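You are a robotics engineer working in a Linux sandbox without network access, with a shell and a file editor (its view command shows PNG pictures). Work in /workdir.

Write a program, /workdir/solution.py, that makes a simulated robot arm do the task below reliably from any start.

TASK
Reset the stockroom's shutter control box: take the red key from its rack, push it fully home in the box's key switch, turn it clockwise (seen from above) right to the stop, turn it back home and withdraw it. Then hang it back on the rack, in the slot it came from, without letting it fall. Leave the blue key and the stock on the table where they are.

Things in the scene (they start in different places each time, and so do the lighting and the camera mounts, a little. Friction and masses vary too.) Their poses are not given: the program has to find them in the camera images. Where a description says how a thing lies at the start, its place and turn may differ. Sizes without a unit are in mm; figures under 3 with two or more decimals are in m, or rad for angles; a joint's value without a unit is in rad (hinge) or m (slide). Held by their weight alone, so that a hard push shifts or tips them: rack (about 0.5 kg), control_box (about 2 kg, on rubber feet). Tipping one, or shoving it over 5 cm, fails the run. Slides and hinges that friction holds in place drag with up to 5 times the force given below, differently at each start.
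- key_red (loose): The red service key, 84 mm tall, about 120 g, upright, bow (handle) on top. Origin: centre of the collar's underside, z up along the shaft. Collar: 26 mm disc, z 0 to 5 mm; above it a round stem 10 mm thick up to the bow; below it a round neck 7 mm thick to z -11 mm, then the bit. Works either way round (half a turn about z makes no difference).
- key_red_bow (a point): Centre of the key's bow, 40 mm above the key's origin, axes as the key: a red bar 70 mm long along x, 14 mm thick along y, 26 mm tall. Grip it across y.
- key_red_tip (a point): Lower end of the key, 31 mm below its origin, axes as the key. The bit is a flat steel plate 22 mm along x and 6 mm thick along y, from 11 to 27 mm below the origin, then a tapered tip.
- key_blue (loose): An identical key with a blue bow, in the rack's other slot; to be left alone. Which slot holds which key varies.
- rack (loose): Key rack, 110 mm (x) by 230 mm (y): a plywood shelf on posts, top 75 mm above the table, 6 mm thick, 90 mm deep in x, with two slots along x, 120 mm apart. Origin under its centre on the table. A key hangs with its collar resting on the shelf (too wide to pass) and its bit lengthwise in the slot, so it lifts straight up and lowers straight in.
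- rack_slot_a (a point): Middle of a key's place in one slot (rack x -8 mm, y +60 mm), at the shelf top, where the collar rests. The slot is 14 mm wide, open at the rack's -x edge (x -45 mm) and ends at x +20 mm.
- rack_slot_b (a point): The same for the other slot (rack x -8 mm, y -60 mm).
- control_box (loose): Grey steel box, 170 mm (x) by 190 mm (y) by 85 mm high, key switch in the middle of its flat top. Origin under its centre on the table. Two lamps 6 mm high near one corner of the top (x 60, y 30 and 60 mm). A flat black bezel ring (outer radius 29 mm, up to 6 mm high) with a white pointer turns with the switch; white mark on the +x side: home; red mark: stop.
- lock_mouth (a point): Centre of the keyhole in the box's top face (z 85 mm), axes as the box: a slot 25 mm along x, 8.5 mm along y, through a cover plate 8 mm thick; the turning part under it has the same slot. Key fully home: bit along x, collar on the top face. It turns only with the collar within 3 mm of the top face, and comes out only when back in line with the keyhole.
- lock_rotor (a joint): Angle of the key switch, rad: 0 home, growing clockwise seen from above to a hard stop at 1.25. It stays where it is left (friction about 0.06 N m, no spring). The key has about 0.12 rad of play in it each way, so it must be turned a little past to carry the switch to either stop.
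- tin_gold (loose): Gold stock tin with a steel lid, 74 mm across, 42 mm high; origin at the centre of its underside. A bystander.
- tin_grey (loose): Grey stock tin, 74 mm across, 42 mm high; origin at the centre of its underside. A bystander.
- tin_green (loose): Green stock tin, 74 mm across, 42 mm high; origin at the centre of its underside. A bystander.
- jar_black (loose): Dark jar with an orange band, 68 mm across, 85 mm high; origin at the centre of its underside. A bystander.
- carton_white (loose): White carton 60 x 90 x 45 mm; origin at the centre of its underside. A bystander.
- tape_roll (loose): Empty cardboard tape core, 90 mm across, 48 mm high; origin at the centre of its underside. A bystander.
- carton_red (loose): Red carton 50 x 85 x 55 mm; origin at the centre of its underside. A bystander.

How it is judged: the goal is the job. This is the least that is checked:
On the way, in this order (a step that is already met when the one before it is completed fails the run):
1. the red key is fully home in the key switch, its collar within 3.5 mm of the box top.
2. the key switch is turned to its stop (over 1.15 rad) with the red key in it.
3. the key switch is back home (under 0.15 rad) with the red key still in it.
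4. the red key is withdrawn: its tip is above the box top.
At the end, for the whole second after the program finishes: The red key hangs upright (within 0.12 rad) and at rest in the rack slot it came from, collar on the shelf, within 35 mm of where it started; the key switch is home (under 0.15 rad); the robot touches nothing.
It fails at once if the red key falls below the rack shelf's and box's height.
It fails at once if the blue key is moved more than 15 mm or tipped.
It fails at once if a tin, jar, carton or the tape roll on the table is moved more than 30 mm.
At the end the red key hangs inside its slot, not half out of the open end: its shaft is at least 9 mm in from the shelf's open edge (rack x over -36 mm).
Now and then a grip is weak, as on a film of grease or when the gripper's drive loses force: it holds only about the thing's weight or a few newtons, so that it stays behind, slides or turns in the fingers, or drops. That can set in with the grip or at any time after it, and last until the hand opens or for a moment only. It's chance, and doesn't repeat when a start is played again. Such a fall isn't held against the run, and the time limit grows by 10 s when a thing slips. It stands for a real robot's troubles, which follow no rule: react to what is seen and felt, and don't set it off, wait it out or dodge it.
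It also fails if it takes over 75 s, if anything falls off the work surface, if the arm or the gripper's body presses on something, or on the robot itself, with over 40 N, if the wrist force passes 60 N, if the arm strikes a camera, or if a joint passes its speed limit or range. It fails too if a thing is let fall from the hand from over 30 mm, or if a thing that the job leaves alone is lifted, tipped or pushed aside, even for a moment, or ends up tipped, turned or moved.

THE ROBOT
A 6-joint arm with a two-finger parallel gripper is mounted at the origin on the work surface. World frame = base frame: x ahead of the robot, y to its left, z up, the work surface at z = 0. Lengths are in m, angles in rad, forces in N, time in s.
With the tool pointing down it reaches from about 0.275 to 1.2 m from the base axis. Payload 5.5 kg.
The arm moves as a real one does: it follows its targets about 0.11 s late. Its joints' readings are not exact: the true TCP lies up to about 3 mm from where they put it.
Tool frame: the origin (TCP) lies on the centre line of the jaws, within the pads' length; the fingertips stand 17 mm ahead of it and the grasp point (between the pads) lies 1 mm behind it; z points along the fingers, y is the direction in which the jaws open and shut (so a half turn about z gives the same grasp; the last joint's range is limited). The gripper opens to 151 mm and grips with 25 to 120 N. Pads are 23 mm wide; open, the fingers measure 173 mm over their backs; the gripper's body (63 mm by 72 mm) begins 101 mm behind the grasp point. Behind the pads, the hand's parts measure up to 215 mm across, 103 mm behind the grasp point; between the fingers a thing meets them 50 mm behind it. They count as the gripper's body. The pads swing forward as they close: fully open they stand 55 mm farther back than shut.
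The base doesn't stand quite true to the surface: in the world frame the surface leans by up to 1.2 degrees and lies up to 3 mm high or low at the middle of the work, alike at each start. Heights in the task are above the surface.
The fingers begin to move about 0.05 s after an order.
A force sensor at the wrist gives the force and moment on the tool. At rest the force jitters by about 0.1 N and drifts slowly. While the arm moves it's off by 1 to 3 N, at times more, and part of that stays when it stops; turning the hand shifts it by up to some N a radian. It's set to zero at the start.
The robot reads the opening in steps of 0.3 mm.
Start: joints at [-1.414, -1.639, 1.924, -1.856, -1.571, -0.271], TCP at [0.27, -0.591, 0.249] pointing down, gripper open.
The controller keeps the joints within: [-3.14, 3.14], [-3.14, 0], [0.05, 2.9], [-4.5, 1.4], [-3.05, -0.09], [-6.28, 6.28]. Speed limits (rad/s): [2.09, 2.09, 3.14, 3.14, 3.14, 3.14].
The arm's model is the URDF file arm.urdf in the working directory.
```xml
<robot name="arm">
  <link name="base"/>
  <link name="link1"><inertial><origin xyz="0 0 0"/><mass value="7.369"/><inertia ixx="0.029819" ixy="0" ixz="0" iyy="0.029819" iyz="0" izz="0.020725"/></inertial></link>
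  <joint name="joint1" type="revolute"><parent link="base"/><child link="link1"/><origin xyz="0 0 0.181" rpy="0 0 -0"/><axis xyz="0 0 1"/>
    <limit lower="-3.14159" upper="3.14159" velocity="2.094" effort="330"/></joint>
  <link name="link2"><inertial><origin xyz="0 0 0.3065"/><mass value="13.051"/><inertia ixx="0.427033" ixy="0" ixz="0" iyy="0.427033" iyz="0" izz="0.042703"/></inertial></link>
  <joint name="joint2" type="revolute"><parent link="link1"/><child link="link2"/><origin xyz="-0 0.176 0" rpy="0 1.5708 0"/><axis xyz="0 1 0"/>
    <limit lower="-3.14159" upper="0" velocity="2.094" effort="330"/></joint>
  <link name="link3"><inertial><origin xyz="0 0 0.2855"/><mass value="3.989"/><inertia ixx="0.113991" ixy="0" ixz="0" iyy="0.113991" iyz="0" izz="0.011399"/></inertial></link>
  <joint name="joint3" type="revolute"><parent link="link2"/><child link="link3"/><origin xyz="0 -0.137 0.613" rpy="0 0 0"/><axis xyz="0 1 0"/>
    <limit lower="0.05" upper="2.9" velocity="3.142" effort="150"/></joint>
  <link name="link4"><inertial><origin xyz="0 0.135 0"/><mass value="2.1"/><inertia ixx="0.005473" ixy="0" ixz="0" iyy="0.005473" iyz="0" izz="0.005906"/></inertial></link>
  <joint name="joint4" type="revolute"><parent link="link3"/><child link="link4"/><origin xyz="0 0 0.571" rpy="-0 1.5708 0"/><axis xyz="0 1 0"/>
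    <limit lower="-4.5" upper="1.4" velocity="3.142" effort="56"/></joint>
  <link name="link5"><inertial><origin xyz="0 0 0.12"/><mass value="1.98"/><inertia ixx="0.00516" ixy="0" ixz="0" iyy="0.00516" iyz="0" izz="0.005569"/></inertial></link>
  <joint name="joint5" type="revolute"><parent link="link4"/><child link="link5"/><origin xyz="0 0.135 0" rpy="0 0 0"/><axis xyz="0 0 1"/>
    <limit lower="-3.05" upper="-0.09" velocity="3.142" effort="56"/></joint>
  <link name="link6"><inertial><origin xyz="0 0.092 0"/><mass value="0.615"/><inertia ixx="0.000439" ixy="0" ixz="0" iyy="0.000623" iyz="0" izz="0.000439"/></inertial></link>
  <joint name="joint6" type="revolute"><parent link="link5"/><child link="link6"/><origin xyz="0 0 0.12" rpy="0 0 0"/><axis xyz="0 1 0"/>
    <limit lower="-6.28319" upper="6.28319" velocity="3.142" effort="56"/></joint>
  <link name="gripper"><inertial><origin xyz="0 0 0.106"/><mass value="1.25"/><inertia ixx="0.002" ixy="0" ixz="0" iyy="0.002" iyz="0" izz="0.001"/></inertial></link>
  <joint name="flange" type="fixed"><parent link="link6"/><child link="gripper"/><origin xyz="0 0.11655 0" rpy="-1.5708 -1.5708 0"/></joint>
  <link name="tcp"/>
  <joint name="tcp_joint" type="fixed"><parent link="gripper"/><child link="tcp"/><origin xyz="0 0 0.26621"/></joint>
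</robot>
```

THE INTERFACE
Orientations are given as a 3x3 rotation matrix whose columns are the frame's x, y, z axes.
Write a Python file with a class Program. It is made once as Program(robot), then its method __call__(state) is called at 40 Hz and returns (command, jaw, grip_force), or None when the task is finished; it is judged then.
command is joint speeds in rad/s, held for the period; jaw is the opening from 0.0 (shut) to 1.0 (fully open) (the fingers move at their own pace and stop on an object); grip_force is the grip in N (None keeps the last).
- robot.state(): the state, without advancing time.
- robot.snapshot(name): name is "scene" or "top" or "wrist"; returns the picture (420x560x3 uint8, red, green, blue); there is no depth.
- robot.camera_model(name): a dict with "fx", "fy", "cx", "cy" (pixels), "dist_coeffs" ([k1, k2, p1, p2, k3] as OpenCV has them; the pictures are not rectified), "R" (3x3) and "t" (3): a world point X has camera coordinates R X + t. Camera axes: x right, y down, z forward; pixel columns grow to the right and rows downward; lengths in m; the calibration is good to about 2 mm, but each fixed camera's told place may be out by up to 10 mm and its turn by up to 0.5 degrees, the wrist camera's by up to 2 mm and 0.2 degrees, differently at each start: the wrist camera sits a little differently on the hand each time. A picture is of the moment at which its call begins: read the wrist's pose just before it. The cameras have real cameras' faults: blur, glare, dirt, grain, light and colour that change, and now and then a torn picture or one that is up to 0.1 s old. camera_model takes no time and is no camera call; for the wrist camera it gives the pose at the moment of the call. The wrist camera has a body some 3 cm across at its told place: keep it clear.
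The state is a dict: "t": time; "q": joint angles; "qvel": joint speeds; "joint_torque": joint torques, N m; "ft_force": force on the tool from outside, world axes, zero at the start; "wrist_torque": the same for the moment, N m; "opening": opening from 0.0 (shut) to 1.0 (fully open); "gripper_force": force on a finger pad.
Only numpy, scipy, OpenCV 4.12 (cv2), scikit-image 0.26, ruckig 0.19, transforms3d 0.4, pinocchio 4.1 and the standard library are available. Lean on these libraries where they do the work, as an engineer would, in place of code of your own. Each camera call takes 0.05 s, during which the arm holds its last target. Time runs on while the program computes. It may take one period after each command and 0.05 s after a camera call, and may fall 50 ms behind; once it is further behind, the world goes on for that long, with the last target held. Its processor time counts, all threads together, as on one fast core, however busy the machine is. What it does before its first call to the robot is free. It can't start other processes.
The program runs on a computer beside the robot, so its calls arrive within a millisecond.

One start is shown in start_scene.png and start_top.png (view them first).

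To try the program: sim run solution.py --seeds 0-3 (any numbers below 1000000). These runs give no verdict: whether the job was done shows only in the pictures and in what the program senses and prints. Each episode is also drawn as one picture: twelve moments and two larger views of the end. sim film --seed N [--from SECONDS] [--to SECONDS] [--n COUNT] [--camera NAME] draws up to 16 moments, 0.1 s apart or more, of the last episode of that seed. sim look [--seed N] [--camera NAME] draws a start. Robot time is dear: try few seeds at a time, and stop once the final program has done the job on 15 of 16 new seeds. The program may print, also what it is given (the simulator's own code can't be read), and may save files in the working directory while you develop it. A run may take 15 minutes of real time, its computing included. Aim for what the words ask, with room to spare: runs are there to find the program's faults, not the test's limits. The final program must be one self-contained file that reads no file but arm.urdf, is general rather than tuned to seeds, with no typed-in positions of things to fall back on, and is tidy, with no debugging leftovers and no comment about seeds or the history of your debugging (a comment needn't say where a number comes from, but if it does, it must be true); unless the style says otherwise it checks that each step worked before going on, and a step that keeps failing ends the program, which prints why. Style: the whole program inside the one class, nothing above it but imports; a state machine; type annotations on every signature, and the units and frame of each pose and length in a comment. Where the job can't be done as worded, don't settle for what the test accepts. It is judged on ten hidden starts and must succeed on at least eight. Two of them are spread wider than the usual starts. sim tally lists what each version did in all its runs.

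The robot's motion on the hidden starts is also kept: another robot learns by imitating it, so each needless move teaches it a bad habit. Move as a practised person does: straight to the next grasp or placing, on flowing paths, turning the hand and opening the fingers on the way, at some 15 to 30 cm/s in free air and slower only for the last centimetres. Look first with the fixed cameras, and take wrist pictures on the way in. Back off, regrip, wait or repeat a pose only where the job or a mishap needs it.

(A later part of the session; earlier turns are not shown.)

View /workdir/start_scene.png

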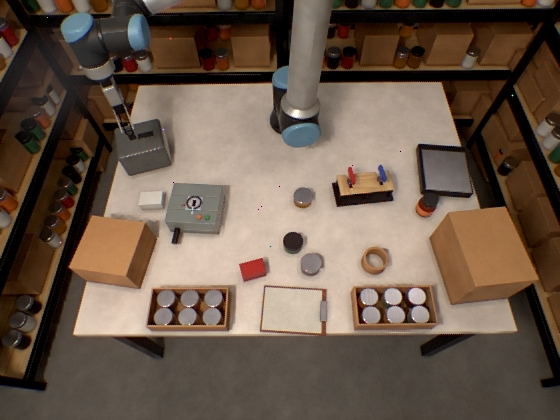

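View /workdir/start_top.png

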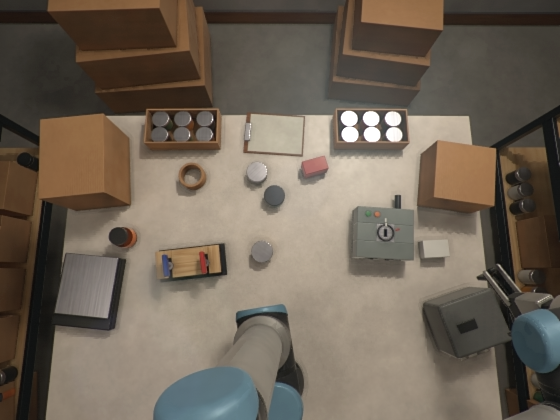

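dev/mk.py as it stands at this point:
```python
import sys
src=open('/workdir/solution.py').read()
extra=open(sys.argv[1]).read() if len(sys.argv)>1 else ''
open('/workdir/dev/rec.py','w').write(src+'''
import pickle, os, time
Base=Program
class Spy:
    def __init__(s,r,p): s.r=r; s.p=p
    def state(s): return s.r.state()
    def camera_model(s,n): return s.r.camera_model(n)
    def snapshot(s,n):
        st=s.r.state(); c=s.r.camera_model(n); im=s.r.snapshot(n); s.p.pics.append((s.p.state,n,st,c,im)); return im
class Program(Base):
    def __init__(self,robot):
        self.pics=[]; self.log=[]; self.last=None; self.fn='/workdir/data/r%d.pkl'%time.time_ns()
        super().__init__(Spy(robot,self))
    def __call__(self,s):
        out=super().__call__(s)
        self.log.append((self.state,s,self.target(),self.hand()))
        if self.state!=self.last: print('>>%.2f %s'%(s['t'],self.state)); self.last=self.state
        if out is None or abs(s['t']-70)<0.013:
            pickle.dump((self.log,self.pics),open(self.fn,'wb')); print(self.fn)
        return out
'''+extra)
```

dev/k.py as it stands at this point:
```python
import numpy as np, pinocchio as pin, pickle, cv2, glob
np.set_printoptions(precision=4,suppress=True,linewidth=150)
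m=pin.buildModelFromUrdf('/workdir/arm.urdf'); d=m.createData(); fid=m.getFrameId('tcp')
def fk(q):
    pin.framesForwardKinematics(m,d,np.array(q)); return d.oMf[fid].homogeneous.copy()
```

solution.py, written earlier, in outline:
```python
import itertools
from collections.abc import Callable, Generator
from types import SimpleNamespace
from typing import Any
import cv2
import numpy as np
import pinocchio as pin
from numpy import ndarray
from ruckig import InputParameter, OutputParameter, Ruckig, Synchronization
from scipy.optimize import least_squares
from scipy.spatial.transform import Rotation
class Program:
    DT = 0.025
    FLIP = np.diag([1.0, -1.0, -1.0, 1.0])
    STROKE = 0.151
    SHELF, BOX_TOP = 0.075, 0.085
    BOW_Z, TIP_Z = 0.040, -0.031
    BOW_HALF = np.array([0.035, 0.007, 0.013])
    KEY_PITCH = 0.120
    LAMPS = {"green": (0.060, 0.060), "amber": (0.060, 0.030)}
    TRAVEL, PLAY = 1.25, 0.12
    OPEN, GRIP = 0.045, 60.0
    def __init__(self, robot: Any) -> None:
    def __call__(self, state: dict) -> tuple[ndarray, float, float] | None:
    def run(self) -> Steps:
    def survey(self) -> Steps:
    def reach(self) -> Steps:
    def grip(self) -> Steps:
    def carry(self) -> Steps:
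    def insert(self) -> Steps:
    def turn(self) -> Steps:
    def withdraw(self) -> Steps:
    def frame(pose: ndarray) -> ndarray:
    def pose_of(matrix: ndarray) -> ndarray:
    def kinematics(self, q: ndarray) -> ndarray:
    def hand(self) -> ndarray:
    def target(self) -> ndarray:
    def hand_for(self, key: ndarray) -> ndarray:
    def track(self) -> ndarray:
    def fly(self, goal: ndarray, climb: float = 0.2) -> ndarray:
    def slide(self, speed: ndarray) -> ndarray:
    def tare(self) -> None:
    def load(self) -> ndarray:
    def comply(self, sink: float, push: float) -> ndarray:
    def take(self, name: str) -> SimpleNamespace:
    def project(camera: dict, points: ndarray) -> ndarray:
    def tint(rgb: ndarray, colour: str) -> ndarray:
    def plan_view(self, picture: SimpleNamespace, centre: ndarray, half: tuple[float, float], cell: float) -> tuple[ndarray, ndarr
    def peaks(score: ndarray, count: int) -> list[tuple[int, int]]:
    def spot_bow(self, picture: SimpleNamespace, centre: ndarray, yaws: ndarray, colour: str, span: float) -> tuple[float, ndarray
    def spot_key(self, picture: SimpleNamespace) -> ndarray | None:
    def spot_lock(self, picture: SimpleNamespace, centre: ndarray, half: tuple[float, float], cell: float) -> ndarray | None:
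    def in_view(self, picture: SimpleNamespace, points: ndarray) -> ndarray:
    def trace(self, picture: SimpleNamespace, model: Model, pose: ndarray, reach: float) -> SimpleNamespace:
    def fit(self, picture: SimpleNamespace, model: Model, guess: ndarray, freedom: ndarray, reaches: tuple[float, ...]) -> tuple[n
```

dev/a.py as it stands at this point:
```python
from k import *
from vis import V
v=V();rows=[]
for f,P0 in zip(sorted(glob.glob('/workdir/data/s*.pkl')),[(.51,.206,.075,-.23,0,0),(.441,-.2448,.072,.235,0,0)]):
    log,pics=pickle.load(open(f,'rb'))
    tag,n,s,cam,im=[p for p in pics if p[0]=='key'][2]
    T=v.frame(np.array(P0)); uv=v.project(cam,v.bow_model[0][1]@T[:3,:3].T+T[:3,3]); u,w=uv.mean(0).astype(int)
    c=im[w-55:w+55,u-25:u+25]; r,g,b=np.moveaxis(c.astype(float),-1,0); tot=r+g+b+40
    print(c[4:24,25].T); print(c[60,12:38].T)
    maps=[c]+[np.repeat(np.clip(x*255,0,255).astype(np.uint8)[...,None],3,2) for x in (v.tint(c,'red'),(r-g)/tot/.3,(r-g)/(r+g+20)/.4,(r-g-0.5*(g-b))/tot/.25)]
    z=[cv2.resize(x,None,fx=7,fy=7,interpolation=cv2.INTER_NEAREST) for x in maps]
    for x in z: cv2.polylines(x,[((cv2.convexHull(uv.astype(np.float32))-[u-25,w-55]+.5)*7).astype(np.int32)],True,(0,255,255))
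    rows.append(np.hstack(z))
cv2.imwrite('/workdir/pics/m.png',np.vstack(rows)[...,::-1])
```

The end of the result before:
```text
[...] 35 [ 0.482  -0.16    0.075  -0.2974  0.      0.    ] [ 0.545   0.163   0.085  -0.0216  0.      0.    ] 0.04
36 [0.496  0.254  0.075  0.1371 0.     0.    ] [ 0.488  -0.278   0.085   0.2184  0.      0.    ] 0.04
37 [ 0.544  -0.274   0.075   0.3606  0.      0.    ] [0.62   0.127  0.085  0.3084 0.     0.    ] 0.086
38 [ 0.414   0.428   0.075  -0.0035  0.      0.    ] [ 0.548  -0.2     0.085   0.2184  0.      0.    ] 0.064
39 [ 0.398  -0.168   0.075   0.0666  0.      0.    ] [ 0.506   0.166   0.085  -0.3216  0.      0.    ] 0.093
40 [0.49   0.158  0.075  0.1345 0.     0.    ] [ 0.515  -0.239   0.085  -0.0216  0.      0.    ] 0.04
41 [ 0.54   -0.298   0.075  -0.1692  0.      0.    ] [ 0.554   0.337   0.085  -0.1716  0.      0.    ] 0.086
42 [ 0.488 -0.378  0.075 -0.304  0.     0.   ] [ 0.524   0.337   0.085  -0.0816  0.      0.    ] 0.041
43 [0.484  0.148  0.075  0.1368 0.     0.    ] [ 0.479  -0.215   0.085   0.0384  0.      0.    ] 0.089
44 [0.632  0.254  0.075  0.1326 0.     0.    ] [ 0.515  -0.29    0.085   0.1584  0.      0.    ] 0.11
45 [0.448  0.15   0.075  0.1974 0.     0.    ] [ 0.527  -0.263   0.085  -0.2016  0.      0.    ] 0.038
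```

```bash
cd /workdir; python dev/mk.py; sim run dev/rec.py --seeds 1
cat > dev/pl.py <<'E'
from k import *
import sys
f=sorted(glob.glob('/workdir/data/r*.pkl'))[int(sys.argv[1])]
log,pics=pickle.load(open(f,'rb'))
a,b,n=float(sys.argv[2]),float(sys.argv[3]),int(sys.argv[4])
np.set_printoptions(precision=2,suppress=True,linewidth=200,sign=' ',floatmode='fixed')
L=[l for l in log if a<=l[1]['t']<=b]; o=L[0][3]
for st,s,tg,h in L[::n]: print(st[:6],'%.2f'%s['t'],(h-o)[:3]*1e3,'%.3f'%(h-o)[3],(tg-h)[:3]*1e3,s['ft_force'],s['wrist_torque'],'%.1f %.0f'%(s['opening']*151,s['gripper_force']))
E
```

```text
seed 1: ran (27.71 s, 0.13 s of it while the program computed)
  peaks (forces smoothed over 0.04 s; joint_speed as a share of its limit): {'wrist_N': 13.15, 'joint_speed': 0.32}
  printed:
    coarse [ 0.438      -0.228       0.075       0.16916749  0.          0.        ] [ 0.419       0.385       0.085      -0.05159265  0.          0.        ]
    >>0.00 survey
    >>0.15 reach
    key [ 0.4447 -0.2399  0.0749  0.2282] 0.88 [ 0.4447 -0.2399  0.0749  0.2282]
    key [ 0.4436 -0.2415  0.0748  0.2379] 0.7 [ 0.4442 -0.2433  0.0807  0.2331]
    key [ 0.4422 -0.242   0.0717  0.2311] 0.92 [ 0.4435 -0.2422  0.0789  0.2311]
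    key [ 0.4412 -0.2433  0.0789  0.2382] 0.8 [ 0.4416 -0.243   0.0803  0.2379]
    >>3.02 grip
    held [-0.0001  0.0002 -0.0402  0.      0.0002  0.    ] [ 0.0015  0.0011 -0.0402  0.      0.0002  0.    ] 0.55
    >>3.30 carry
    held [-0.0001  0.0011 -0.0402  0.      0.0002  0.    ] [ 0.0018  0.001  -0.0402  0.      0.0002  0.    ] 0.45
    lock [ 0.4264  0.3719  0.0821 -0.0578] 0.84 [ 0.4264  0.3719  0.0821 -0.0578]
    lock [ 0.4261  0.3721  0.0812 -0.0606] 0.87 [ 0.4262  0.3719  0.0818 -0.0592]
    lock [ 0.4258  0.3719  0.0812 -0.0638] 0.88 [ 0.426   0.3718  0.0818 -0.0606]
    lock [ 0.4257  0.3718  0.0814 -0.066 ] 0.88 [ 0.4258  0.3718  0.0819 -0.0638]
    >>7.08 insert
    seat [-0.0002  0.0001  0.0044  0.     -0.0005  0.0003] [ 4.256e-01  3.709e-01  1.266e-01 -6.380e-02 -7.000e-04  3.000e-04]
    >>12.40 turn
    stop -1.4407909739461429
    stop 0.17824693757490923
    >>18.93 withdraw
    held [-0.0001  0.001  -0.0402  0.      0.0002  0.    ] [ 0.0023  0.001  -0.0402  0.      0.0002  0.    ] 0.66
    hung [-0.0001  0.0001  0.0004  0.      0.0001  0.0002] [ 4.419e-01 -2.440e-01  1.210e-01  2.380e-01 -1.000e-04  2.000e-04]
    >>26.30 done
    /workdir/data/r1799216303110317364.pkl
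seed 1 drawn, picture: /workdir/pics/film_5_1.png
1 run
```

```bash
cd /workdir/dev; python pl.py -1 7 20.5 5;  python pl.py -1 2.8 4.2 2; cat > wp.py <<'E'
from k import *
import sys
log,pics=pickle.load(open(sorted(glob.glob('/workdir/data/r*.pkl'))[int(sys.argv[1])],'rb'))
T=[]
for st,n,s,c,im in pics:
    if n!='wrist': continue
    z=cv2.resize(im[120:330,240:400],None,fx=2,fy=2,interpolation=cv2.INTER_CUBIC); cv2.putText(z,'%s %.2f'%(st,s['t']),(5,20),0,.6,(0,255,255),2); T.append(z)
while len(T)%6: T.append(T[0]*0)
cv2.imwrite('/workdir/pics/m.png',np.vstack([np.hstack(T[i:i+6]) for i in range(0,len(T),6)])[...,::-1])
E
python wp.py -1
```

View /workdir/pics/m.png

View /workdir/pics/film_5_1.png

```text
carry 7.00 [ 0.00  0.00  0.00] 0.000 [ 0.35  1.22 -3.76] [-0.15  0.30 -2.68] [ 0.00  0.03  0.01] 11.2 60
insert 7.17 [ 0.12  1.07 -3.88] -0.005 [ 0.24  0.15  0.12] [ 0.04  0.61 -1.42] [ 0.00 -0.00  0.01] 11.2 60
insert 7.30 [ 0.26  1.17 -3.93] -0.005 [ 0.10  0.05 -0.62] [-0.06  0.18 -1.33] [-0.01  0.01  0.01] 11.2 60
insert 7.42 [ 0.26  1.18 -4.66] -0.005 [ 0.09  0.04 -0.86] [-0.14  0.26 -1.21] [-0.00  0.01 -0.00] 11.2 60
insert 7.55 [ 0.25  1.17 -5.62] -0.005 [ 0.11  0.04 -0.86] [-0.04  0.25 -1.19] [-0.00  0.01  0.01] 11.2 60
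insert 7.67 [ 0.26  1.18 -6.58] -0.005 [ 0.10  0.04 -0.89] [ 0.34  0.09 -1.18] [ 0.01 -0.00  0.00] 11.2 60
insert 7.80 [ 0.25  1.18 -7.55] -0.005 [ 0.10  0.04 -0.85] [-0.05  0.36 -0.43] [-0.01  0.04  0.01] 11.2 60
insert 7.92 [ 0.23  1.18 -8.52] -0.005 [ 0.13  0.04 -0.83] [-0.27  0.21 -0.89] [ 0.02  0.16  0.00] 11.2 60
insert 8.05 [ 0.20  1.17 -9.48] -0.005 [ 0.16  0.05 -0.82] [-0.34  0.85 -1.18] [ 0.01  0.19  0.01] 11.2 60
insert 8.18 [  0.20   1.17 -10.42] -0.005 [ 0.16  0.05 -0.81] [-0.19  0.67 -0.76] [ 0.02  0.21  0.01] 11.2 60
insert 8.30 [  0.19   1.18 -11.37] -0.005 [ 0.16  0.04 -0.83] [-0.53  0.69 -0.65] [-0.00  0.23  0.01] 11.2 60
insert 8.43 [  0.18   1.17 -12.33] -0.005 [ 0.17  0.05 -0.81] [-0.40  0.35 -1.02] [ 0.01  0.24  0.01] 11.2 60
insert 8.55 [  0.18   1.17 -13.28] -0.005 [ 0.18  0.05 -0.84] [-0.43  0.82 -0.89] [ 0.01  0.24  0.00] 11.2 60
insert 8.68 [  0.19   1.17 -14.25] -0.005 [ 0.16  0.05 -0.85] [-0.56  0.48 -1.21] [-0.00  0.25  0.01] 11.2 60
insert 8.80 [  0.18   1.17 -15.24] -0.005 [ 0.17  0.05 -0.84] [-0.49  0.54 -1.26] [ 0.02  0.27  0.01] 11.2 60
insert 8.93 [  0.17   1.17 -16.22] -0.005 [ 0.18  0.05 -0.82] [-0.90  0.57 -1.16] [ 0.02  0.27  0.01] 11.2 60
insert 9.05 [  0.17   1.17 -17.19] -0.005 [ 0.18  0.05 -0.83] [-0.19  0.50 -1.25] [ 0.02  0.29  0.01] 11.2 60
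insert 9.18 [  0.18   1.17 -18.16] -0.005 [ 0.18  0.05 -0.82] [-0.18  0.39 -0.97] [ 0.02  0.30  0.01] 11.2 60
insert 9.30 [  0.17   1.17 -19.12] -0.005 [ 0.19  0.05 -0.80] [-0.30  0.84 -0.88] [ 0.01  0.31  0.02] 11.2 60
insert 9.43 [  0.17   1.18 -20.06] -0.005 [ 0.19  0.04 -0.83] [-0.74  0.78 -1.16] [ 0.02  0.33  0.00] 11.2 60
insert 9.55 [  0.16   1.17 -21.03] -0.005 [ 0.20  0.04 -0.82] [-0.33  0.84 -0.92] [ 0.03  0.34  0.00] 11.2 60
insert 9.68 [  0.15   1.17 -21.99] -0.005 [ 0.20  0.04 -0.79] [-0.24  0.68 -1.03] [ 0.01  0.36  0.00] 11.2 60
insert 9.80 [  0.16   1.17 -22.92] -0.005 [ 0.20  0.05 -0.77] [-0.87  0.33 -0.38] [ 0.02  0.36  0.01] 11.2 60
insert 9.93 [  0.15   1.17 -23.85] -0.005 [ 0.20  0.05 -0.78] [-0.95  0.59 -0.99] [ 0.02  0.38  0.01] 11.2 60
insert 10.05 [  0.14   1.16 -24.80] -0.005 [ 0.21  0.05 -0.80] [-0.38  0.76 -0.63] [ 0.02  0.37  0.01] 11.2 60
insert 10.18 [  0.14   1.17 -25.75] -0.005 [ 0.21  0.05 -0.78] [-0.54  0.67 -0.67] [ 0.02  0.38  0.01] 11.2 60
insert 10.30 [  0.13   1.18 -26.68] -0.005 [ 0.22  0.04 -0.79] [-0.22  0.27 -0.94] [ 0.03  0.39  0.01] 11.2 60
insert 10.43 [  0.14   1.17 -27.62] -0.005 [ 0.21  0.05 -0.79] [-0.58  0.57 -0.76] [ 0.03  0.39  0.01] 11.2 60
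insert 10.55 [  0.14   1.17 -28.55] -0.005 [ 0.21  0.04 -0.80] [-0.47  0.48 -1.05] [ 0.02  0.41  0.01] 11.2 60
insert 10.68 [  0.13   1.17 -29.51] -0.005 [ 0.22  0.05 -0.81] [-0.84  0.45 -0.97] [ 0.04  0.41  0.01] 11.2 60
insert 10.80 [  0.12   1.18 -30.47] -0.005 [ 0.23  0.04 -0.81] [-0.93  0.73 -0.99] [ 0.03  0.41  0.01] 11.2 60
insert 10.93 [  0.12   1.18 -31.44] -0.005 [ 0.23  0.04 -0.78] [-0.47  0.51 -0.89] [ 0.02  0.42  0.01] 11.2 60
insert 11.05 [  0.13   1.18 -32.37] -0.005 [ 0.22  0.04 -0.78] [-0.86  0.77 -0.76] [ 0.04  0.43 -0.00] 11.2 60
insert 11.18 [  0.13   1.17 -33.30] -0.005 [ 0.22  0.05 -0.80] [-0.78  0.47 -0.87] [ 0.03  0.44  0.01] 11.2 60
insert 11.30 [  0.12   1.18 -34.25] -0.005 [ 0.23  0.04 -0.79] [-0.99  0.68 -1.06] [ 0.04  0.47  0.01] 11.2 60
insert 11.43 [  0.12   1.17 -35.20] -0.005 [ 0.23  0.04 -0.79] [-0.59  0.58 -0.77] [ 0.04  0.50 -0.00] 11.2 60
insert 11.55 [  0.44   1.35 -35.41] -0.005 [-0.25 -0.13 -0.11] [-5.54 -1.43 12.95] [-0.85  2.53 -0.02] 11.2 62
insert 11.68 [  0.22   1.30 -35.29] -0.005 [-0.13 -0.09 -0.20] [-1.66 -0.17  3.20] [-0.14  0.88  0.00] 11.2 61
insert 11.80 [  0.16   1.30 -35.35] -0.005 [-0.07 -0.08 -0.47] [-2.45 -0.42  6.36] [-0.34  1.14 -0.02] 11.2 61
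insert 11.93 [  0.22   1.34 -35.36] -0.005 [-0.24 -0.12 -0.21] [-3.42 -0.86  8.41] [-0.52  1.54 -0.01] 11.2 62
insert 12.05 [  0.12   1.33 -35.32] -0.005 [-0.16 -0.11 -0.40] [-1.42 -0.15  4.50] [-0.18  0.71 -0.00] 11.2 61
insert 12.18 [  0.16   1.34 -35.37] -0.005 [-0.21 -0.12 -0.42] [-2.75 -0.78  7.76] [-0.46  1.18 -0.01] 11.2 61
insert 12.30 [  0.14   1.34 -35.36] -0.005 [-0.23 -0.12 -0.29] [-2.17 -0.32  6.98] [-0.42  1.05  0.00] 11.2 61
turn 12.43 [  0.10   1.33 -35.35] -0.005 [-0.20 -0.11 -0.17] [-1.44 -0.33  5.73] [-0.27  0.73 -0.00] 11.2 61
turn 12.55 [  0.02   1.36 -35.27] -0.051 [-0.12 -0.14  0.06] [ 0.22  1.27  2.33] [ 0.26  0.25  0.01] 11.2 60
turn 12.68 [ -0.12   1.26 -35.24] -0.144 [ 0.02 -0.04 -0.04] [-0.14  1.14  1.61] [ 0.15  0.19  0.02] 11.2 60
turn 12.80 [ -0.12   1.31 -35.23] -0.243 [ 0.02 -0.09 -0.10] [ 0.26  1.12  0.56] [ 0.38  0.11  0.29] 11.2 60
turn 12.93 [ -0.05   1.36 -35.24] -0.343 [-0.04 -0.14 -0.18] [ 1.06  1.76  2.07] [ 0.55  0.06  0.29] 11.2 61
turn 13.05 [  0.00   1.42 -35.24] -0.443 [-0.10 -0.19 -0.15] [-0.20  2.45  1.43] [ 0.70 -0.05  0.30] 11.2 61
turn 13.18 [  0.03   1.44 -35.24] -0.543 [-0.13 -0.16 -0.22] [ 0.80  3.46  1.25] [ 0.86 -0.26  0.29] 11.2 60
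turn 13.30 [  0.11   1.52 -35.23] -0.643 [-0.21 -0.20 -0.30] [ 1.62  3.31  1.20] [ 0.89 -0.40  0.29] 11.2 60
turn 13.43 [  0.18   1.60 -35.25] -0.743 [-0.27 -0.24 -0.38] [ 1.57  2.30  0.78] [ 1.00 -0.50  0.30] 11.2 61
turn 13.55 [  0.27   1.68 -35.24] -0.843 [-0.37 -0.29 -0.41] [ 1.65  3.50  1.85] [ 1.20 -0.70  0.30] 11.2 61
turn 13.68 [  0.33   1.76 -35.25] -0.943 [-0.41 -0.31 -0.48] [ 2.55  3.20  0.97] [ 1.36 -0.94  0.32] 11.2 61
turn 13.80 [  0.42   1.86 -35.28] -1.043 [-0.45 -0.35 -0.52] [ 2.83  2.79  1.65] [ 1.37 -0.99  0.31] 11.2 61
turn 13.93 [  0.53   1.94 -35.29] -1.139 [-0.51 -0.33 -0.53] [ 2.67  3.94  2.15] [ 1.35 -1.09  0.31] 11.2 61
turn 14.05 [  0.62   2.02 -35.28] -1.214 [-0.54 -0.34 -0.51] [ 3.40  3.07  1.92] [ 1.30 -1.30  0.31] 11.2 61
turn 14.18 [  0.67   2.07 -35.27] -1.266 [-0.52 -0.30 -0.51] [ 3.62  3.43  2.50] [ 1.19 -1.28  0.31] 11.2 61
turn 14.30 [  0.74   2.12 -35.27] -1.301 [-0.52 -0.30 -0.47] [ 3.05  2.97  1.27] [ 1.08 -1.28  0.28] 11.2 61
turn 14.43 [  0.78   2.14 -35.27] -1.325 [-0.52 -0.28 -0.52] [ 3.24  2.79  1.09] [ 1.00 -1.27  0.29] 11.2 61
turn 14.55 [  0.82   2.19 -35.29] -1.344 [-0.55 -0.28 -0.51] [ 2.43  2.79  2.09] [ 0.86 -1.08  0.30] 11.2 61
turn 14.68 [  0.85   2.22 -35.28] -1.363 [-0.54 -0.28 -0.46] [ 3.08  2.42  1.77] [ 0.78 -1.13  0.30] 11.2 61
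turn 14.80 [  0.87   2.22 -35.28] -1.382 [-0.50 -0.28 -0.49] [ 3.04  2.33  1.37] [ 0.78 -1.21  0.30] 11.2 61
turn 14.93 [  0.92   2.22 -35.29] -1.401 [-0.52 -0.28 -0.44] [ 2.46  2.03  1.88] [ 0.75 -1.10  0.29] 11.2 61
turn 15.05 [  0.95   2.22 -35.26] -1.420 [-0.51 -0.27 -0.45] [ 2.56  2.36  1.40] [ 0.74 -1.17  0.29] 11.2 61
turn 15.18 [  0.98   2.22 -35.27] -1.438 [-0.51 -0.27 -0.48] [ 2.64  1.88  1.44] [ 0.71 -1.13  0.44] 11.2 61
turn 15.35 [  1.02   2.22 -35.28] -1.452 [-0.52 -0.28 -0.47] [ 2.62  1.77  2.37] [ 0.66 -0.96  0.48] 11.2 61
turn 15.47 [  0.94   2.25 -35.26] -1.380 [-0.43 -0.31 -0.20] [-0.22  1.44  4.69] [ 0.79  0.09 -0.00] 11.2 61
turn 15.60 [  0.66   2.22 -35.20] -1.283 [-0.16 -0.26 -0.09] [-1.51  1.69  1.92] [ 0.80  0.40 -0.01] 11.2 61
turn 15.72 [  0.54   2.17 -35.18] -1.183 [-0.03 -0.21 -0.20] [-0.91  1.98  0.64] [ 0.77  0.35 -0.01] 11.2 61
turn 15.85 [  0.55   2.16 -35.23] -1.083 [-0.04 -0.20 -0.16] [-2.05  1.44  4.03] [ 0.54  0.80 -0.29] 11.2 61
turn 15.97 [  0.49   2.13 -35.21] -0.983 [ 0.00 -0.17  0.06] [-2.07  0.38  3.23] [ 0.35  0.98 -0.29] 11.2 61
turn 16.10 [  0.35   2.04 -35.18] -0.883 [ 0.11 -0.08 -0.03] [-2.51  0.13  0.58] [ 0.28  0.83 -0.28] 11.2 61
turn 16.23 [  0.30   2.01 -35.20] -0.783 [ 0.09 -0.05  0.07] [-3.42  0.58  2.88] [-0.03  1.25 -0.28] 11.2 61
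turn 16.35 [  0.18   1.97 -35.19] -0.683 [ 0.16 -0.01  0.14] [-3.21 -0.55  2.15] [-0.19  1.21 -0.28] 11.2 61
turn 16.48 [  0.07   1.90 -35.18] -0.583 [ 0.22  0.06  0.11] [-3.12 -0.40  0.57] [-0.35  1.18 -0.28] 11.2 61
turn 16.60 [  0.01   1.87 -35.19] -0.483 [ 0.22  0.09  0.11] [-3.07 -1.07  2.19] [-0.62  1.38 -0.28] 11.2 61
turn 16.73 [ -0.06   1.82 -35.18] -0.383 [ 0.21  0.14  0.23] [-2.91 -0.77  1.99] [-0.88  1.38 -0.28] 11.2 61
turn 16.85 [ -0.16   1.75 -35.16] -0.283 [ 0.27  0.21  0.15] [-1.91 -2.02  0.51] [-1.05  1.19 -0.27] 11.2 61
turn 16.98 [ -0.19   1.69 -35.18] -0.183 [ 0.26  0.21  0.27] [-3.26 -3.08  3.27] [-1.40  1.40 -0.28] 11.2 61
turn 17.10 [ -0.26   1.57 -35.16] -0.093 [ 0.28  0.27  0.26] [-2.40 -2.46  0.64] [-1.46  1.13 -0.28] 11.2 61
turn 17.23 [ -0.28   1.47 -35.17] -0.026 [ 0.28  0.32  0.14] [-2.24 -3.01  0.74] [-1.65  1.12 -0.27] 11.2 61
turn 17.35 [ -0.26   1.43 -35.20] 0.019 [ 0.22  0.23  0.21] [-2.48 -3.80  1.82] [-1.78  1.27 -0.28] 11.2 61
turn 17.48 [ -0.31   1.34 -35.18] 0.050 [ 0.24  0.23  0.22] [-1.88 -2.89  1.77] [-1.50  1.09 -0.27] 11.2 61
turn 17.60 [ -0.34   1.27 -35.19] 0.072 [ 0.27  0.25  0.18] [-1.95 -2.55  1.51] [-1.37  0.98 -0.26] 11.2 61
turn 17.73 [ -0.32   1.23 -35.19] 0.091 [ 0.23  0.25  0.16] [-1.89 -1.70  1.79] [-1.37  1.04 -0.26] 11.2 61
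turn 17.85 [ -0.34   1.19 -35.20] 0.110 [ 0.24  0.25  0.20] [-1.49 -2.29  1.90] [-1.35  1.01 -0.26] 11.2 61
turn 17.98 [ -0.35   1.16 -35.18] 0.128 [ 0.24  0.25  0.16] [-1.96 -2.45  1.48] [-1.33  0.96 -0.26] 11.2 61
turn 18.10 [ -0.35   1.12 -35.19] 0.147 [ 0.24  0.25  0.18] [-1.45 -2.46  1.76] [-1.35  0.99 -0.26] 11.2 61
turn 18.23 [ -0.35   1.08 -35.19] 0.166 [ 0.24  0.24  0.20] [-2.01 -2.80  1.89] [-1.38  0.94 -0.44] 11.2 61
turn 18.40 [ -0.35   1.00 -35.19] 0.182 [ 0.24  0.27  0.17] [-1.14 -2.52  0.90] [-1.27  0.84 -0.52] 11.2 61
turn 18.52 [ -0.34   1.02 -35.21] 0.138 [ 0.22  0.24  0.15] [-1.81 -1.52  1.41] [-1.02  0.73 -0.10] 11.2 60
turn 18.65 [ -0.26   1.13 -35.24] 0.077 [ 0.14  0.13 -0.11] [ 0.18  0.35 -1.14] [-0.13  0.02  0.00] 11.2 60
turn 18.77 [ -0.07   1.29 -35.29] 0.016 [-0.04 -0.03 -0.16] [-0.59  1.27  1.95] [ 0.09  0.11  0.02] 11.2 61
turn 18.90 [ -0.01   1.35 -35.28] -0.008 [-0.10 -0.09 -0.10] [ 0.01  0.54  2.12] [ 0.14  0.15  0.01] 11.2 61
withdr 19.02 [ -0.28   1.19 -34.71] -0.011 [ 0.17  0.07  4.33] [-0.08  0.33 -1.72] [-0.03  0.02  0.01] 11.2 60
withdr 19.15 [ -0.27   1.18 -30.59] -0.011 [ 0.16  0.08  5.20] [ 0.11 -0.30 -2.19] [-0.00 -0.00  0.01] 11.2 60
withdr 19.27 [ -0.23   1.21 -25.60] -0.011 [ 0.11  0.05  5.22] [ 1.02  0.29 -1.45] [-0.00  0.01  0.01] 11.2 60
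withdr 19.40 [ -0.21   1.22 -20.59] -0.011 [ 0.10  0.04  5.21] [ 0.76 -0.23 -1.52] [ 0.00  0.01  0.01] 11.2 60
withdr 19.52 [ -0.21   1.22 -15.60] -0.011 [ 0.09  0.04  5.21] [ 0.19 -0.09 -1.52] [-0.00  0.01  0.00] 11.2 60
withdr 19.65 [ -0.19   1.22 -10.59] -0.011 [ 0.08  0.04  5.20] [-0.28  0.31 -1.13] [ 0.00 -0.00  0.01] 11.2 60
withdr 19.77 [-0.20  1.22 -5.60] -0.011 [ 0.09  0.04  5.21] [ 0.95 -0.53 -1.53] [-0.01  0.01  0.01] 11.2 60
withdr 19.90 [-0.21  1.21 -0.60] -0.011 [ 0.10  0.05  5.22] [ 0.09  0.69 -1.50] [-0.01 -0.00  0.01] 11.2 60
withdr 20.07 [-0.17  1.16  5.04] -0.011 [ 0.64 -1.85  7.13] [-0.64  0.60 -1.84] [ 0.03  0.03  0.01] 11.2 60
withdr 20.20 [ 0.17 -1.67 12.49] -0.003 [  1.09 -11.11  14.13] [-0.01  3.05 -1.41] [ 0.23  0.01  0.01] 11.2 60
withdr 20.32 [  1.16 -13.79  26.24] 0.012 [  0.90 -23.56  15.37] [ 0.64  1.68 -1.42] [ 0.29  0.01  0.01] 11.2 60
withdr 20.45 [  2.14 -37.97  41.26] 0.027 [  0.71 -33.11  15.33] [ 1.66  2.53 -3.48] [ 0.21  0.01  0.01] 11.2 60
reach 2.80 [ 0.00  0.00  0.00] 0.000 [ -0.52  -0.01 -17.35] [-0.08  0.21  1.33] [-0.01 -0.01  0.01] 45.0 0
reach 2.85 [-0.23  0.01 -7.19] 0.001 [ -0.44  -0.09 -14.29] [ 0.81  0.42 -0.36] [ 0.00 -0.02  0.01] 45.0 0
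reach 2.90 [ -0.50   0.08 -13.60] 0.001 [ -0.32  -0.21 -10.01] [-0.36  0.96 -1.06] [-0.00 -0.00  0.02] 45.0 0
reach 2.95 [ -0.70   0.07 -18.50] 0.002 [-0.26 -0.28 -5.72] [-0.83  0.23 -1.02] [-0.01 -0.00  0.02] 45.0 0
reach 3.00 [ -0.95   0.13 -21.70] 0.002 [-0.03 -0.35 -2.55] [-0.68  0.48 -1.16] [ 0.02  0.02  0.01] 45.0 0
grip 3.05 [ -1.09   0.09 -23.39] 0.003 [ 0.11 -0.30 -0.86] [ 0.14  0.21 -1.00] [ 0.00  0.00  0.01] 45.0 0
grip 3.10 [ -1.11  -0.01 -24.04] 0.003 [ 0.13 -0.20 -0.21] [-0.06  0.68 -0.24] [-0.01  0.00  0.01] 42.4 0
grip 3.15 [ -1.07  -0.10 -24.22] 0.003 [ 0.09 -0.11 -0.03] [ 0.38  0.73 -0.02] [-0.01 -0.01  0.01] 34.6 0
grip 3.20 [ -1.03  -0.16 -24.26] 0.003 [ 0.05 -0.06  0.01] [ 0.45  0.86 -0.11] [ 0.00 -0.01  0.02] 26.6 0
grip 3.25 [ -1.01  -0.20 -24.26] 0.003 [ 0.02 -0.02  0.01] [ 0.51  0.84 -0.13] [-0.01 -0.01  0.02] 18.6 0
carry 3.30 [ -0.84  -0.39 -24.01] 0.003 [-0.15  0.17 -0.22] [-3.06  4.51 19.37] [ 1.74  1.29 -0.00] 11.7 52
carry 3.40 [ -0.65  -0.58 -23.72] 0.003 [-0.33  0.36  0.03] [-0.67  1.77  7.69] [ 0.38  0.28  0.02] 11.2 60
carry 3.45 [ -0.68  -0.56 -23.68] 0.003 [-0.31  0.34  2.01] [-0.07  1.18  4.44] [ 0.07 -0.02  0.01] 11.2 60
carry 3.50 [ -0.89  -0.34 -23.45] 0.003 [-0.10  0.12  5.78] [ 0.00  0.88 -2.40] [-0.01  0.01  0.01] 11.2 60
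carry 3.55 [ -1.15  -0.04 -22.24] 0.003 [ 0.17 -0.18 10.58] [ 0.10  1.15 -3.17] [ 0.02  0.03  0.01] 11.2 60
carry 3.60 [ -1.28   0.10 -19.29] 0.003 [ 0.30 -0.32 15.61] [ 0.15  0.51 -4.07] [ 0.01  0.02  0.01] 11.2 60
carry 3.65 [ -1.32   0.14 -14.39] 0.003 [ 0.34 -0.35 20.16] [ 0.19  0.72 -4.24] [ 0.00  0.02  0.02] 11.2 60
carry 3.70 [-1.31  0.13 -7.57] 0.003 [ 0.33 -0.34 23.32] [-0.09  0.10 -3.78] [ 0.01  0.02  0.01] 11.2 60
carry 3.75 [-1.25  0.05  0.85] 0.003 [ 0.27 -0.27 24.90] [ 2.05  0.91 -2.27] [ 0.00  0.01  0.01] 11.2 60
carry 3.80 [-1.15 -0.06 10.27] 0.003 [ 0.14 -0.14 25.46] [ 1.37  0.31 -1.54] [-0.02 -0.00  0.01] 11.2 60
carry 3.90 [-0.65 -0.58 26.91] 0.003 [-0.65  0.78 18.28] [-0.32  0.25 -1.16] [-0.12 -0.10  0.01] 11.2 60
carry 3.95 [-1.00 -0.20 32.96] 0.003 [-0.73  1.93 20.21] [-1.40  0.13 -5.27] [ 0.00  0.02  0.01] 11.2 60
carry 4.00 [-1.31  0.38 40.52] 0.001 [-0.85  4.69 18.97] [-0.31  0.50 -2.45] [-0.08  0.01  0.02] 11.2 60
carry 4.05 [-1.55  1.45 48.39] -0.003 [-1.04  8.95 16.68] [ 0.43  0.53 -0.23] [-0.22 -0.00  0.01] 11.2 60
carry 4.10 [-1.84  3.95 55.47] -0.007 [-1.17 13.79 15.41] [-0.33 -0.70 -0.76] [-0.28 -0.00  0.01] 11.2 60
carry 4.15 [-2.24  8.31 61.68] -0.013 [-1.19 18.76 15.47] [ 0.71 -1.50 -0.47] [-0.29 -0.01  0.01] 11.2 60
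carry 4.20 [-2.70 14.65 67.63] -0.018 [-1.16 23.74 15.37] [-0.13 -1.57 -1.34] [-0.29  0.01  0.00] 11.2 60
```

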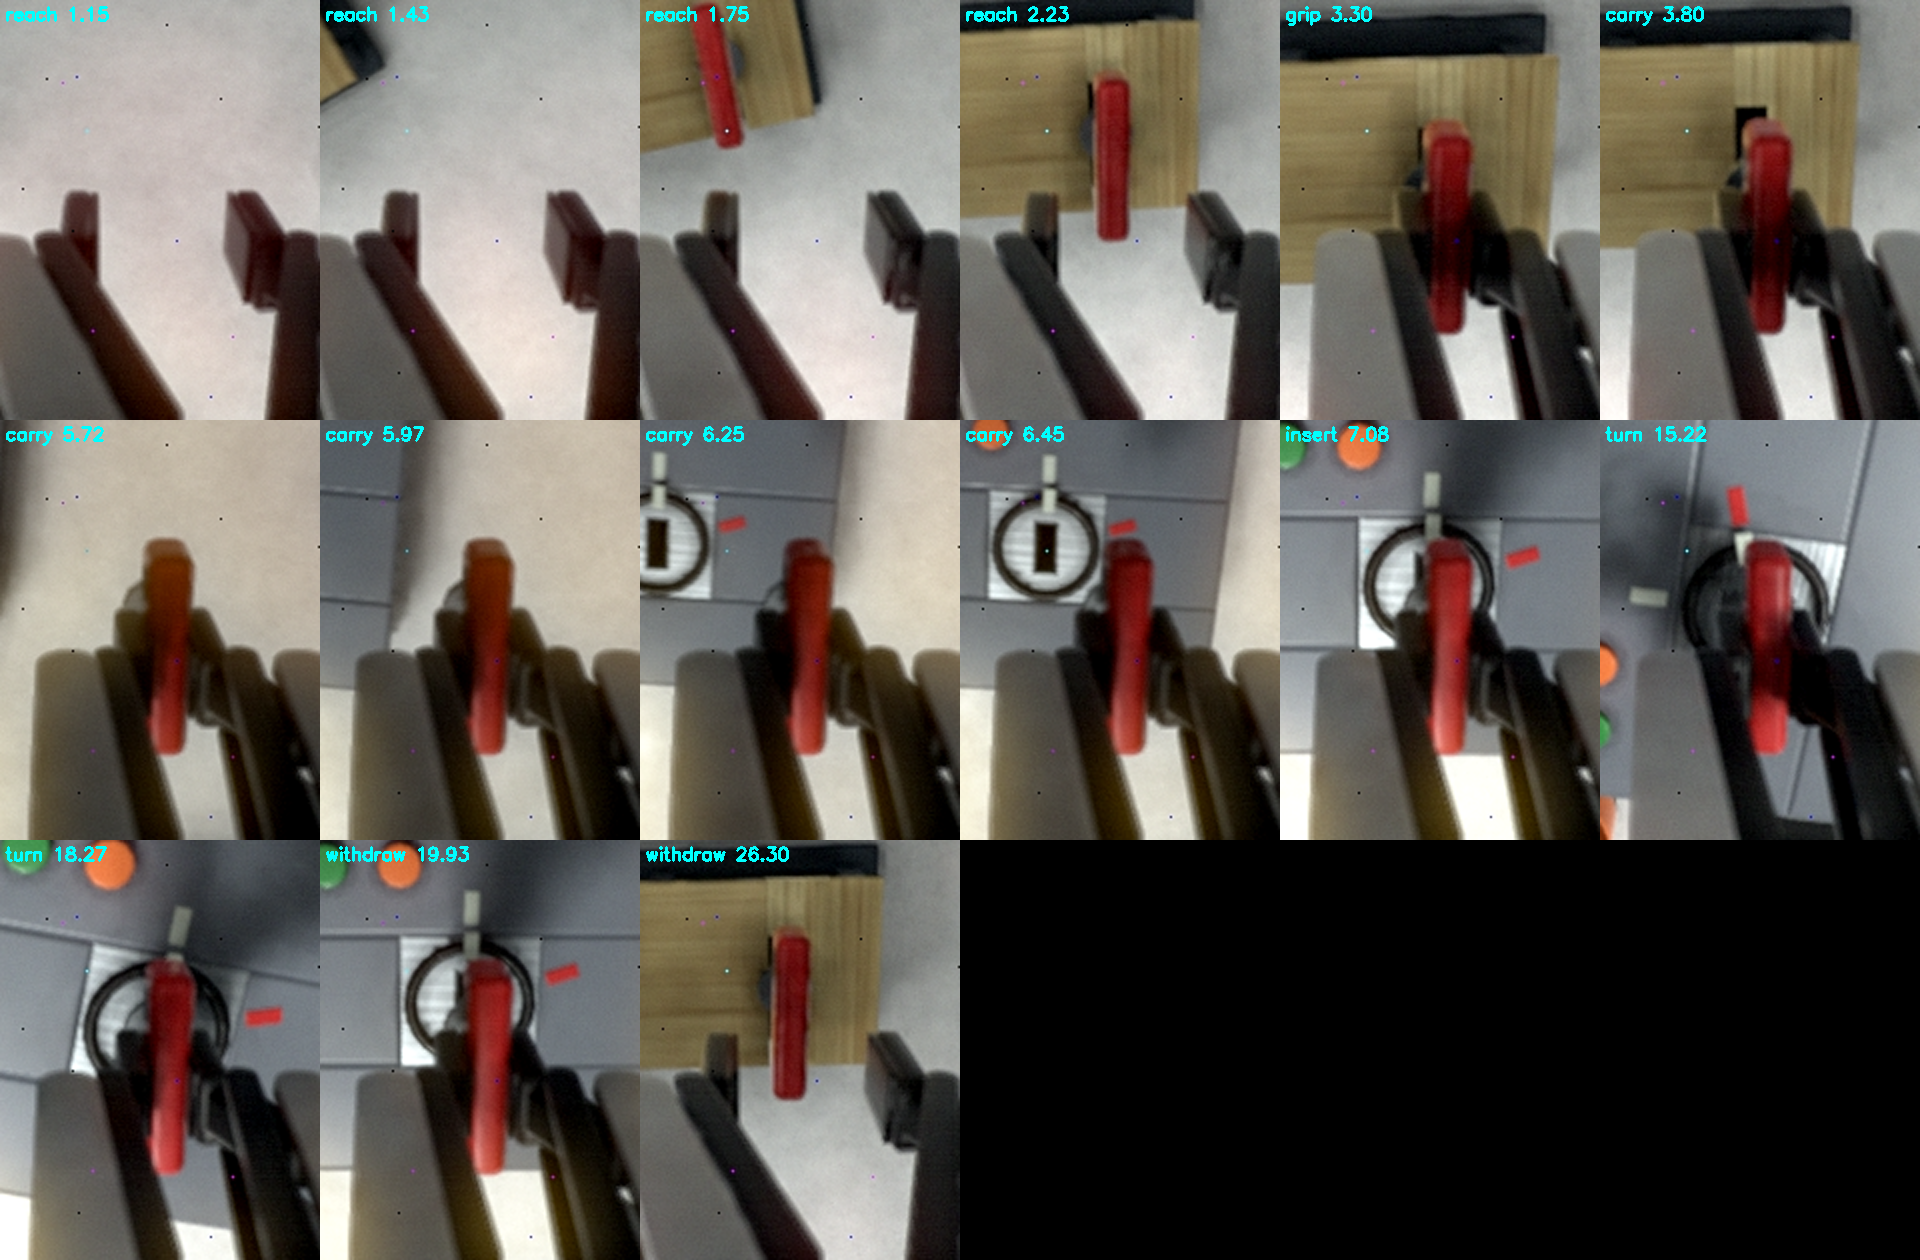

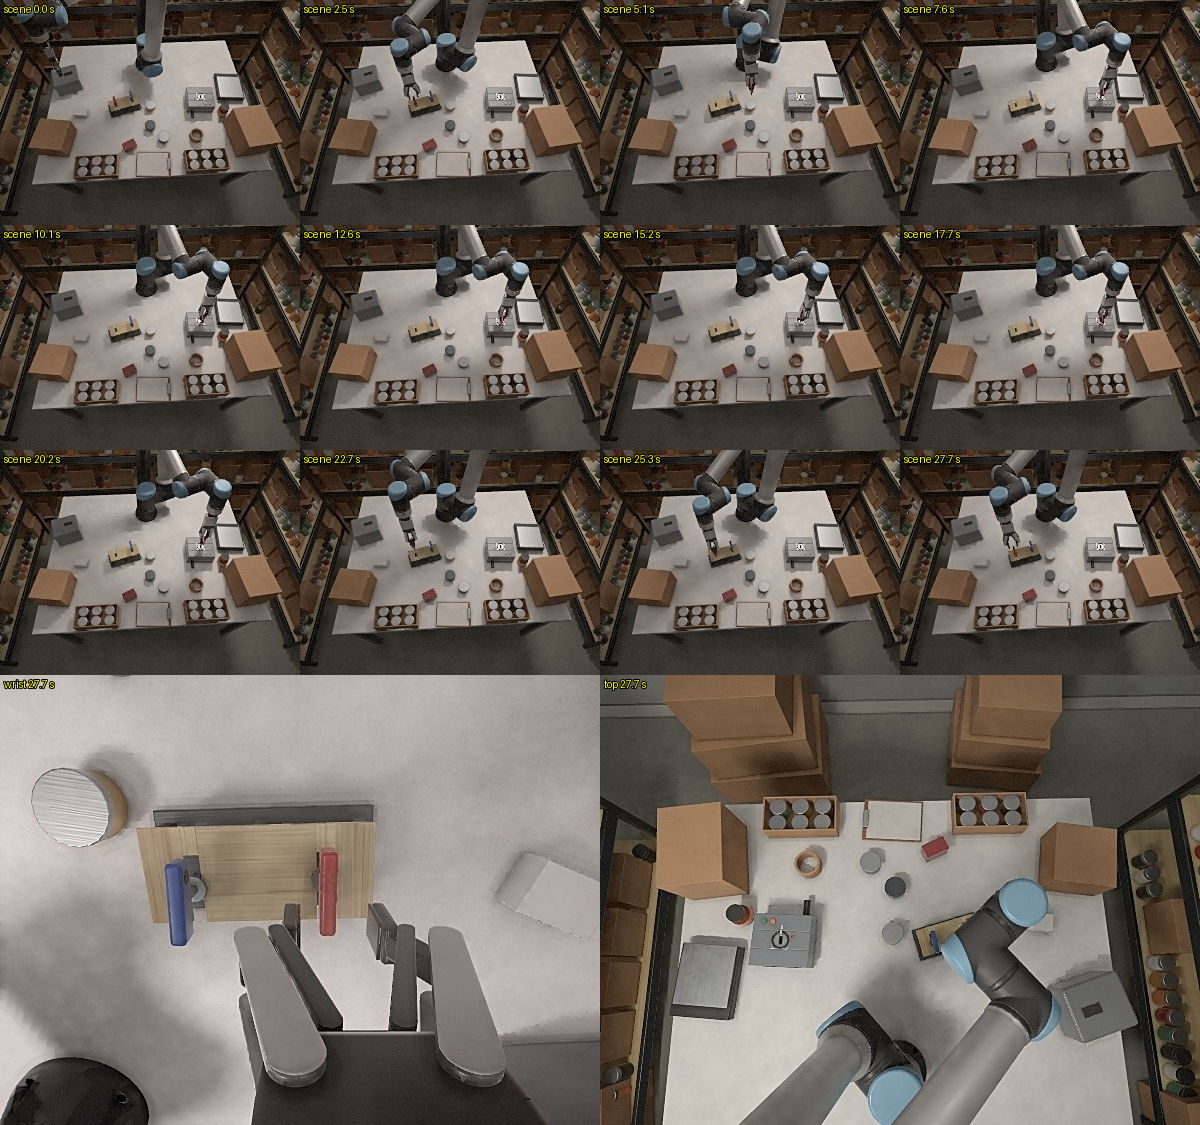

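```bash
cd /workdir/dev; cat > off.py <<'E'
from k import *
import sys,time,os; sys.path.insert(0,'/workdir'); os.chdir('/workdir')
from solution import Program
class R:
    def load(s,p): _,_,s.st,s.c,s.im=p
    def state(s): return s.st
    def camera_model(s,n): return s.c
    def snapshot(s,n): return s.im
def runs(): return sorted(glob.glob('/workdir/data/r*.pkl'))
E
cat > a.py <<'E'
from off import *
log,pics=pickle.load(open(runs()[-1],'rb')); r=R(); r.load(pics[0]); p=Program(r)
T=[]
for pc in pics[1:6]:
    r.load(pc); pic=p.take('wrist')
    v,pts=p.plan_view(pic,np.array([.44,-.185,.076]),(.09,.14),.0005); T.append(v.astype(np.uint8))
cv2.imwrite('pics/m.png',np.vstack([np.hstack(T[:3]),np.hstack(T[2:5])])[...,::-1])
key=np.array([.4416,-.243,.076,.238,0,0]); 
for W in (.097,.1,.103):
  model=[('amber',np.array([[x,y,0] for x in (-.045,.045) for y in (-W,W)]))]
  g=p.pose_of(p.frame(key)@p.frame(np.array([.008,.06,0,0,0,0]))); S=[]
  for pc in pics[1:6]:
    r.load(pc); pic=p.take('wrist')
    pose,m=p.fit(pic,model,g,np.array([.01,.01,.005,.2,0,0]),(10,5,3)); S.append((pic.eye,pose)); print(W,pose[:4],m,p.triangulate(S,.01)[:4])
E
python a.py
```

View /workdir/pics/m.png

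```text
0.097 [ 0.4356 -0.1844  0.0607  0.2651] 0.8165938864628821 [ 0.4356 -0.1844  0.0607  0.2651]
0.097 [ 0.4357 -0.1922  0.0766  0.2644] 0.7429718875502008 [ 0.4347 -0.1884  0.0676  0.2647]
0.097 [ 0.435  -0.1891  0.0784  0.267 ] 0.5884615384615385 [ 0.4326 -0.187   0.0657  0.2651]
0.097 [ 0.4361 -0.1889  0.0822  0.2667] 0.679324894514768 [ 0.432  -0.1882  0.0677  0.2667]
0.097 [ 0.4352 -0.1898  0.0772  0.2679] 0.6705882352941176 [ 0.4326 -0.1895  0.07    0.267 ]
0.1 [ 0.4344 -0.2023  0.1012  0.2653] 0.7125506072874493 [ 0.4344 -0.2023  0.1012  0.2653]
0.1 [ 0.4344 -0.1846  0.0565  0.2642] 0.19421487603305784 [ 0.4392 -0.2032  0.1013  0.2647]
0.1 [ 0.4349 -0.1883  0.0794  0.2667] 0.7293233082706767 [ 0.4348 -0.1883  0.0792  0.2653]
0.1 [ 0.438  -0.1842  0.0955  0.2669] 0.7786561264822134 [ 0.4332 -0.1832  0.0785  0.2667]
0.1 [ 0.4349 -0.1864  0.0791  0.2704] 0.5437262357414449 [ 0.4339 -0.1862  0.0764  0.2669]
0.103 [ 0.4339 -0.1862  0.0754  0.2649] 0.7573221757322176 [ 0.4339 -0.1862  0.0754  0.2649]
0.103 [ 0.434  -0.1856  0.0739  0.2661] 0.6549019607843137 [ 0.4342 -0.1861  0.075   0.2655]
0.103 [ 0.4352 -0.1856  0.0875  0.2667] 0.8628158844765343 [ 0.432  -0.1827  0.0711  0.2661]
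0.103 [ 0.4344 -0.1833  0.0815  0.2662] 0.8588709677419355 [ 0.4314 -0.1826  0.0708  0.2662]
0.103 [ 0.4348 -0.1832  0.0818  0.2686] 0.8168498168498168 [ 0.4309 -0.1825  0.071   0.2667]
```

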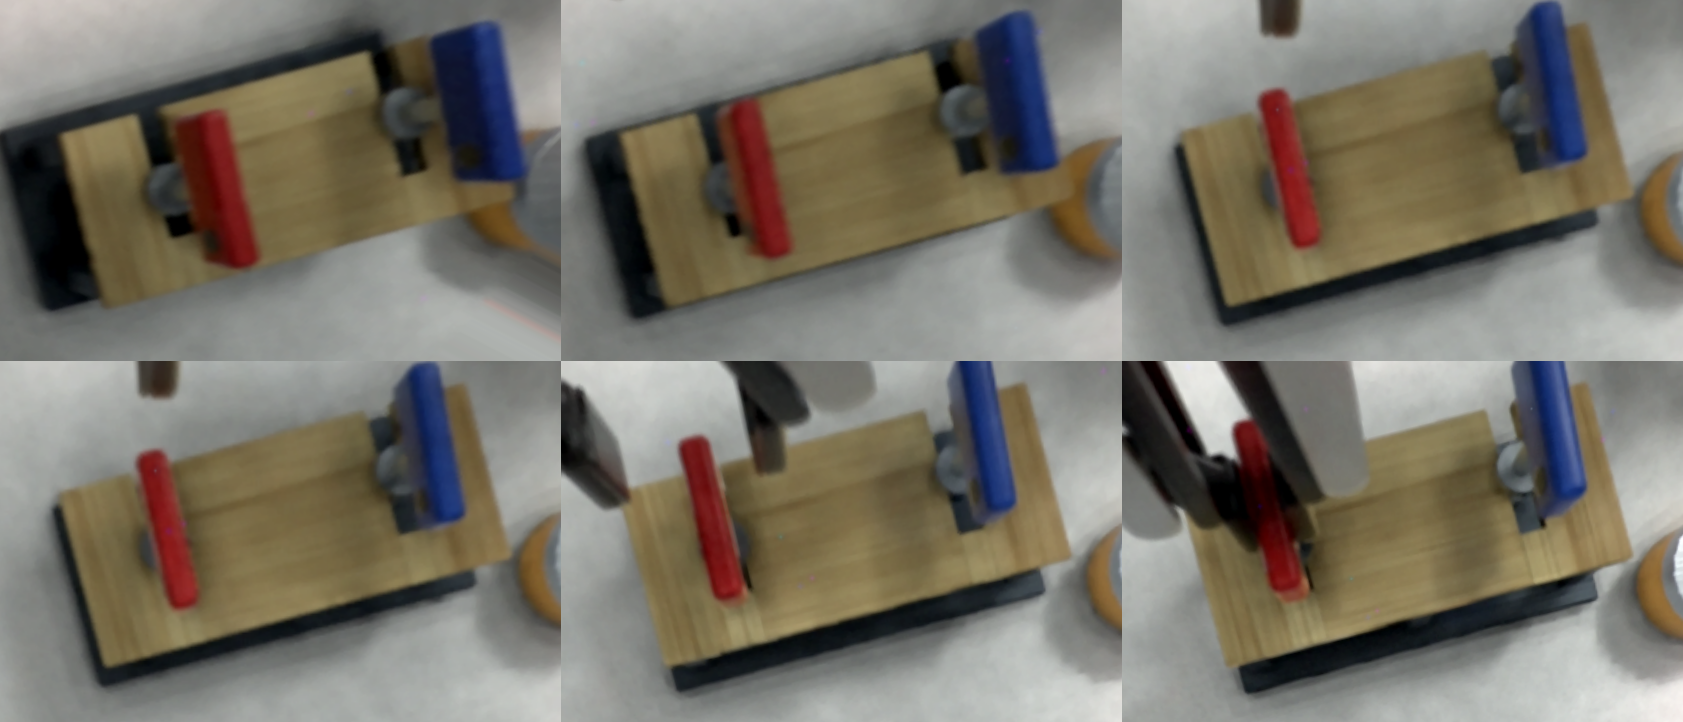

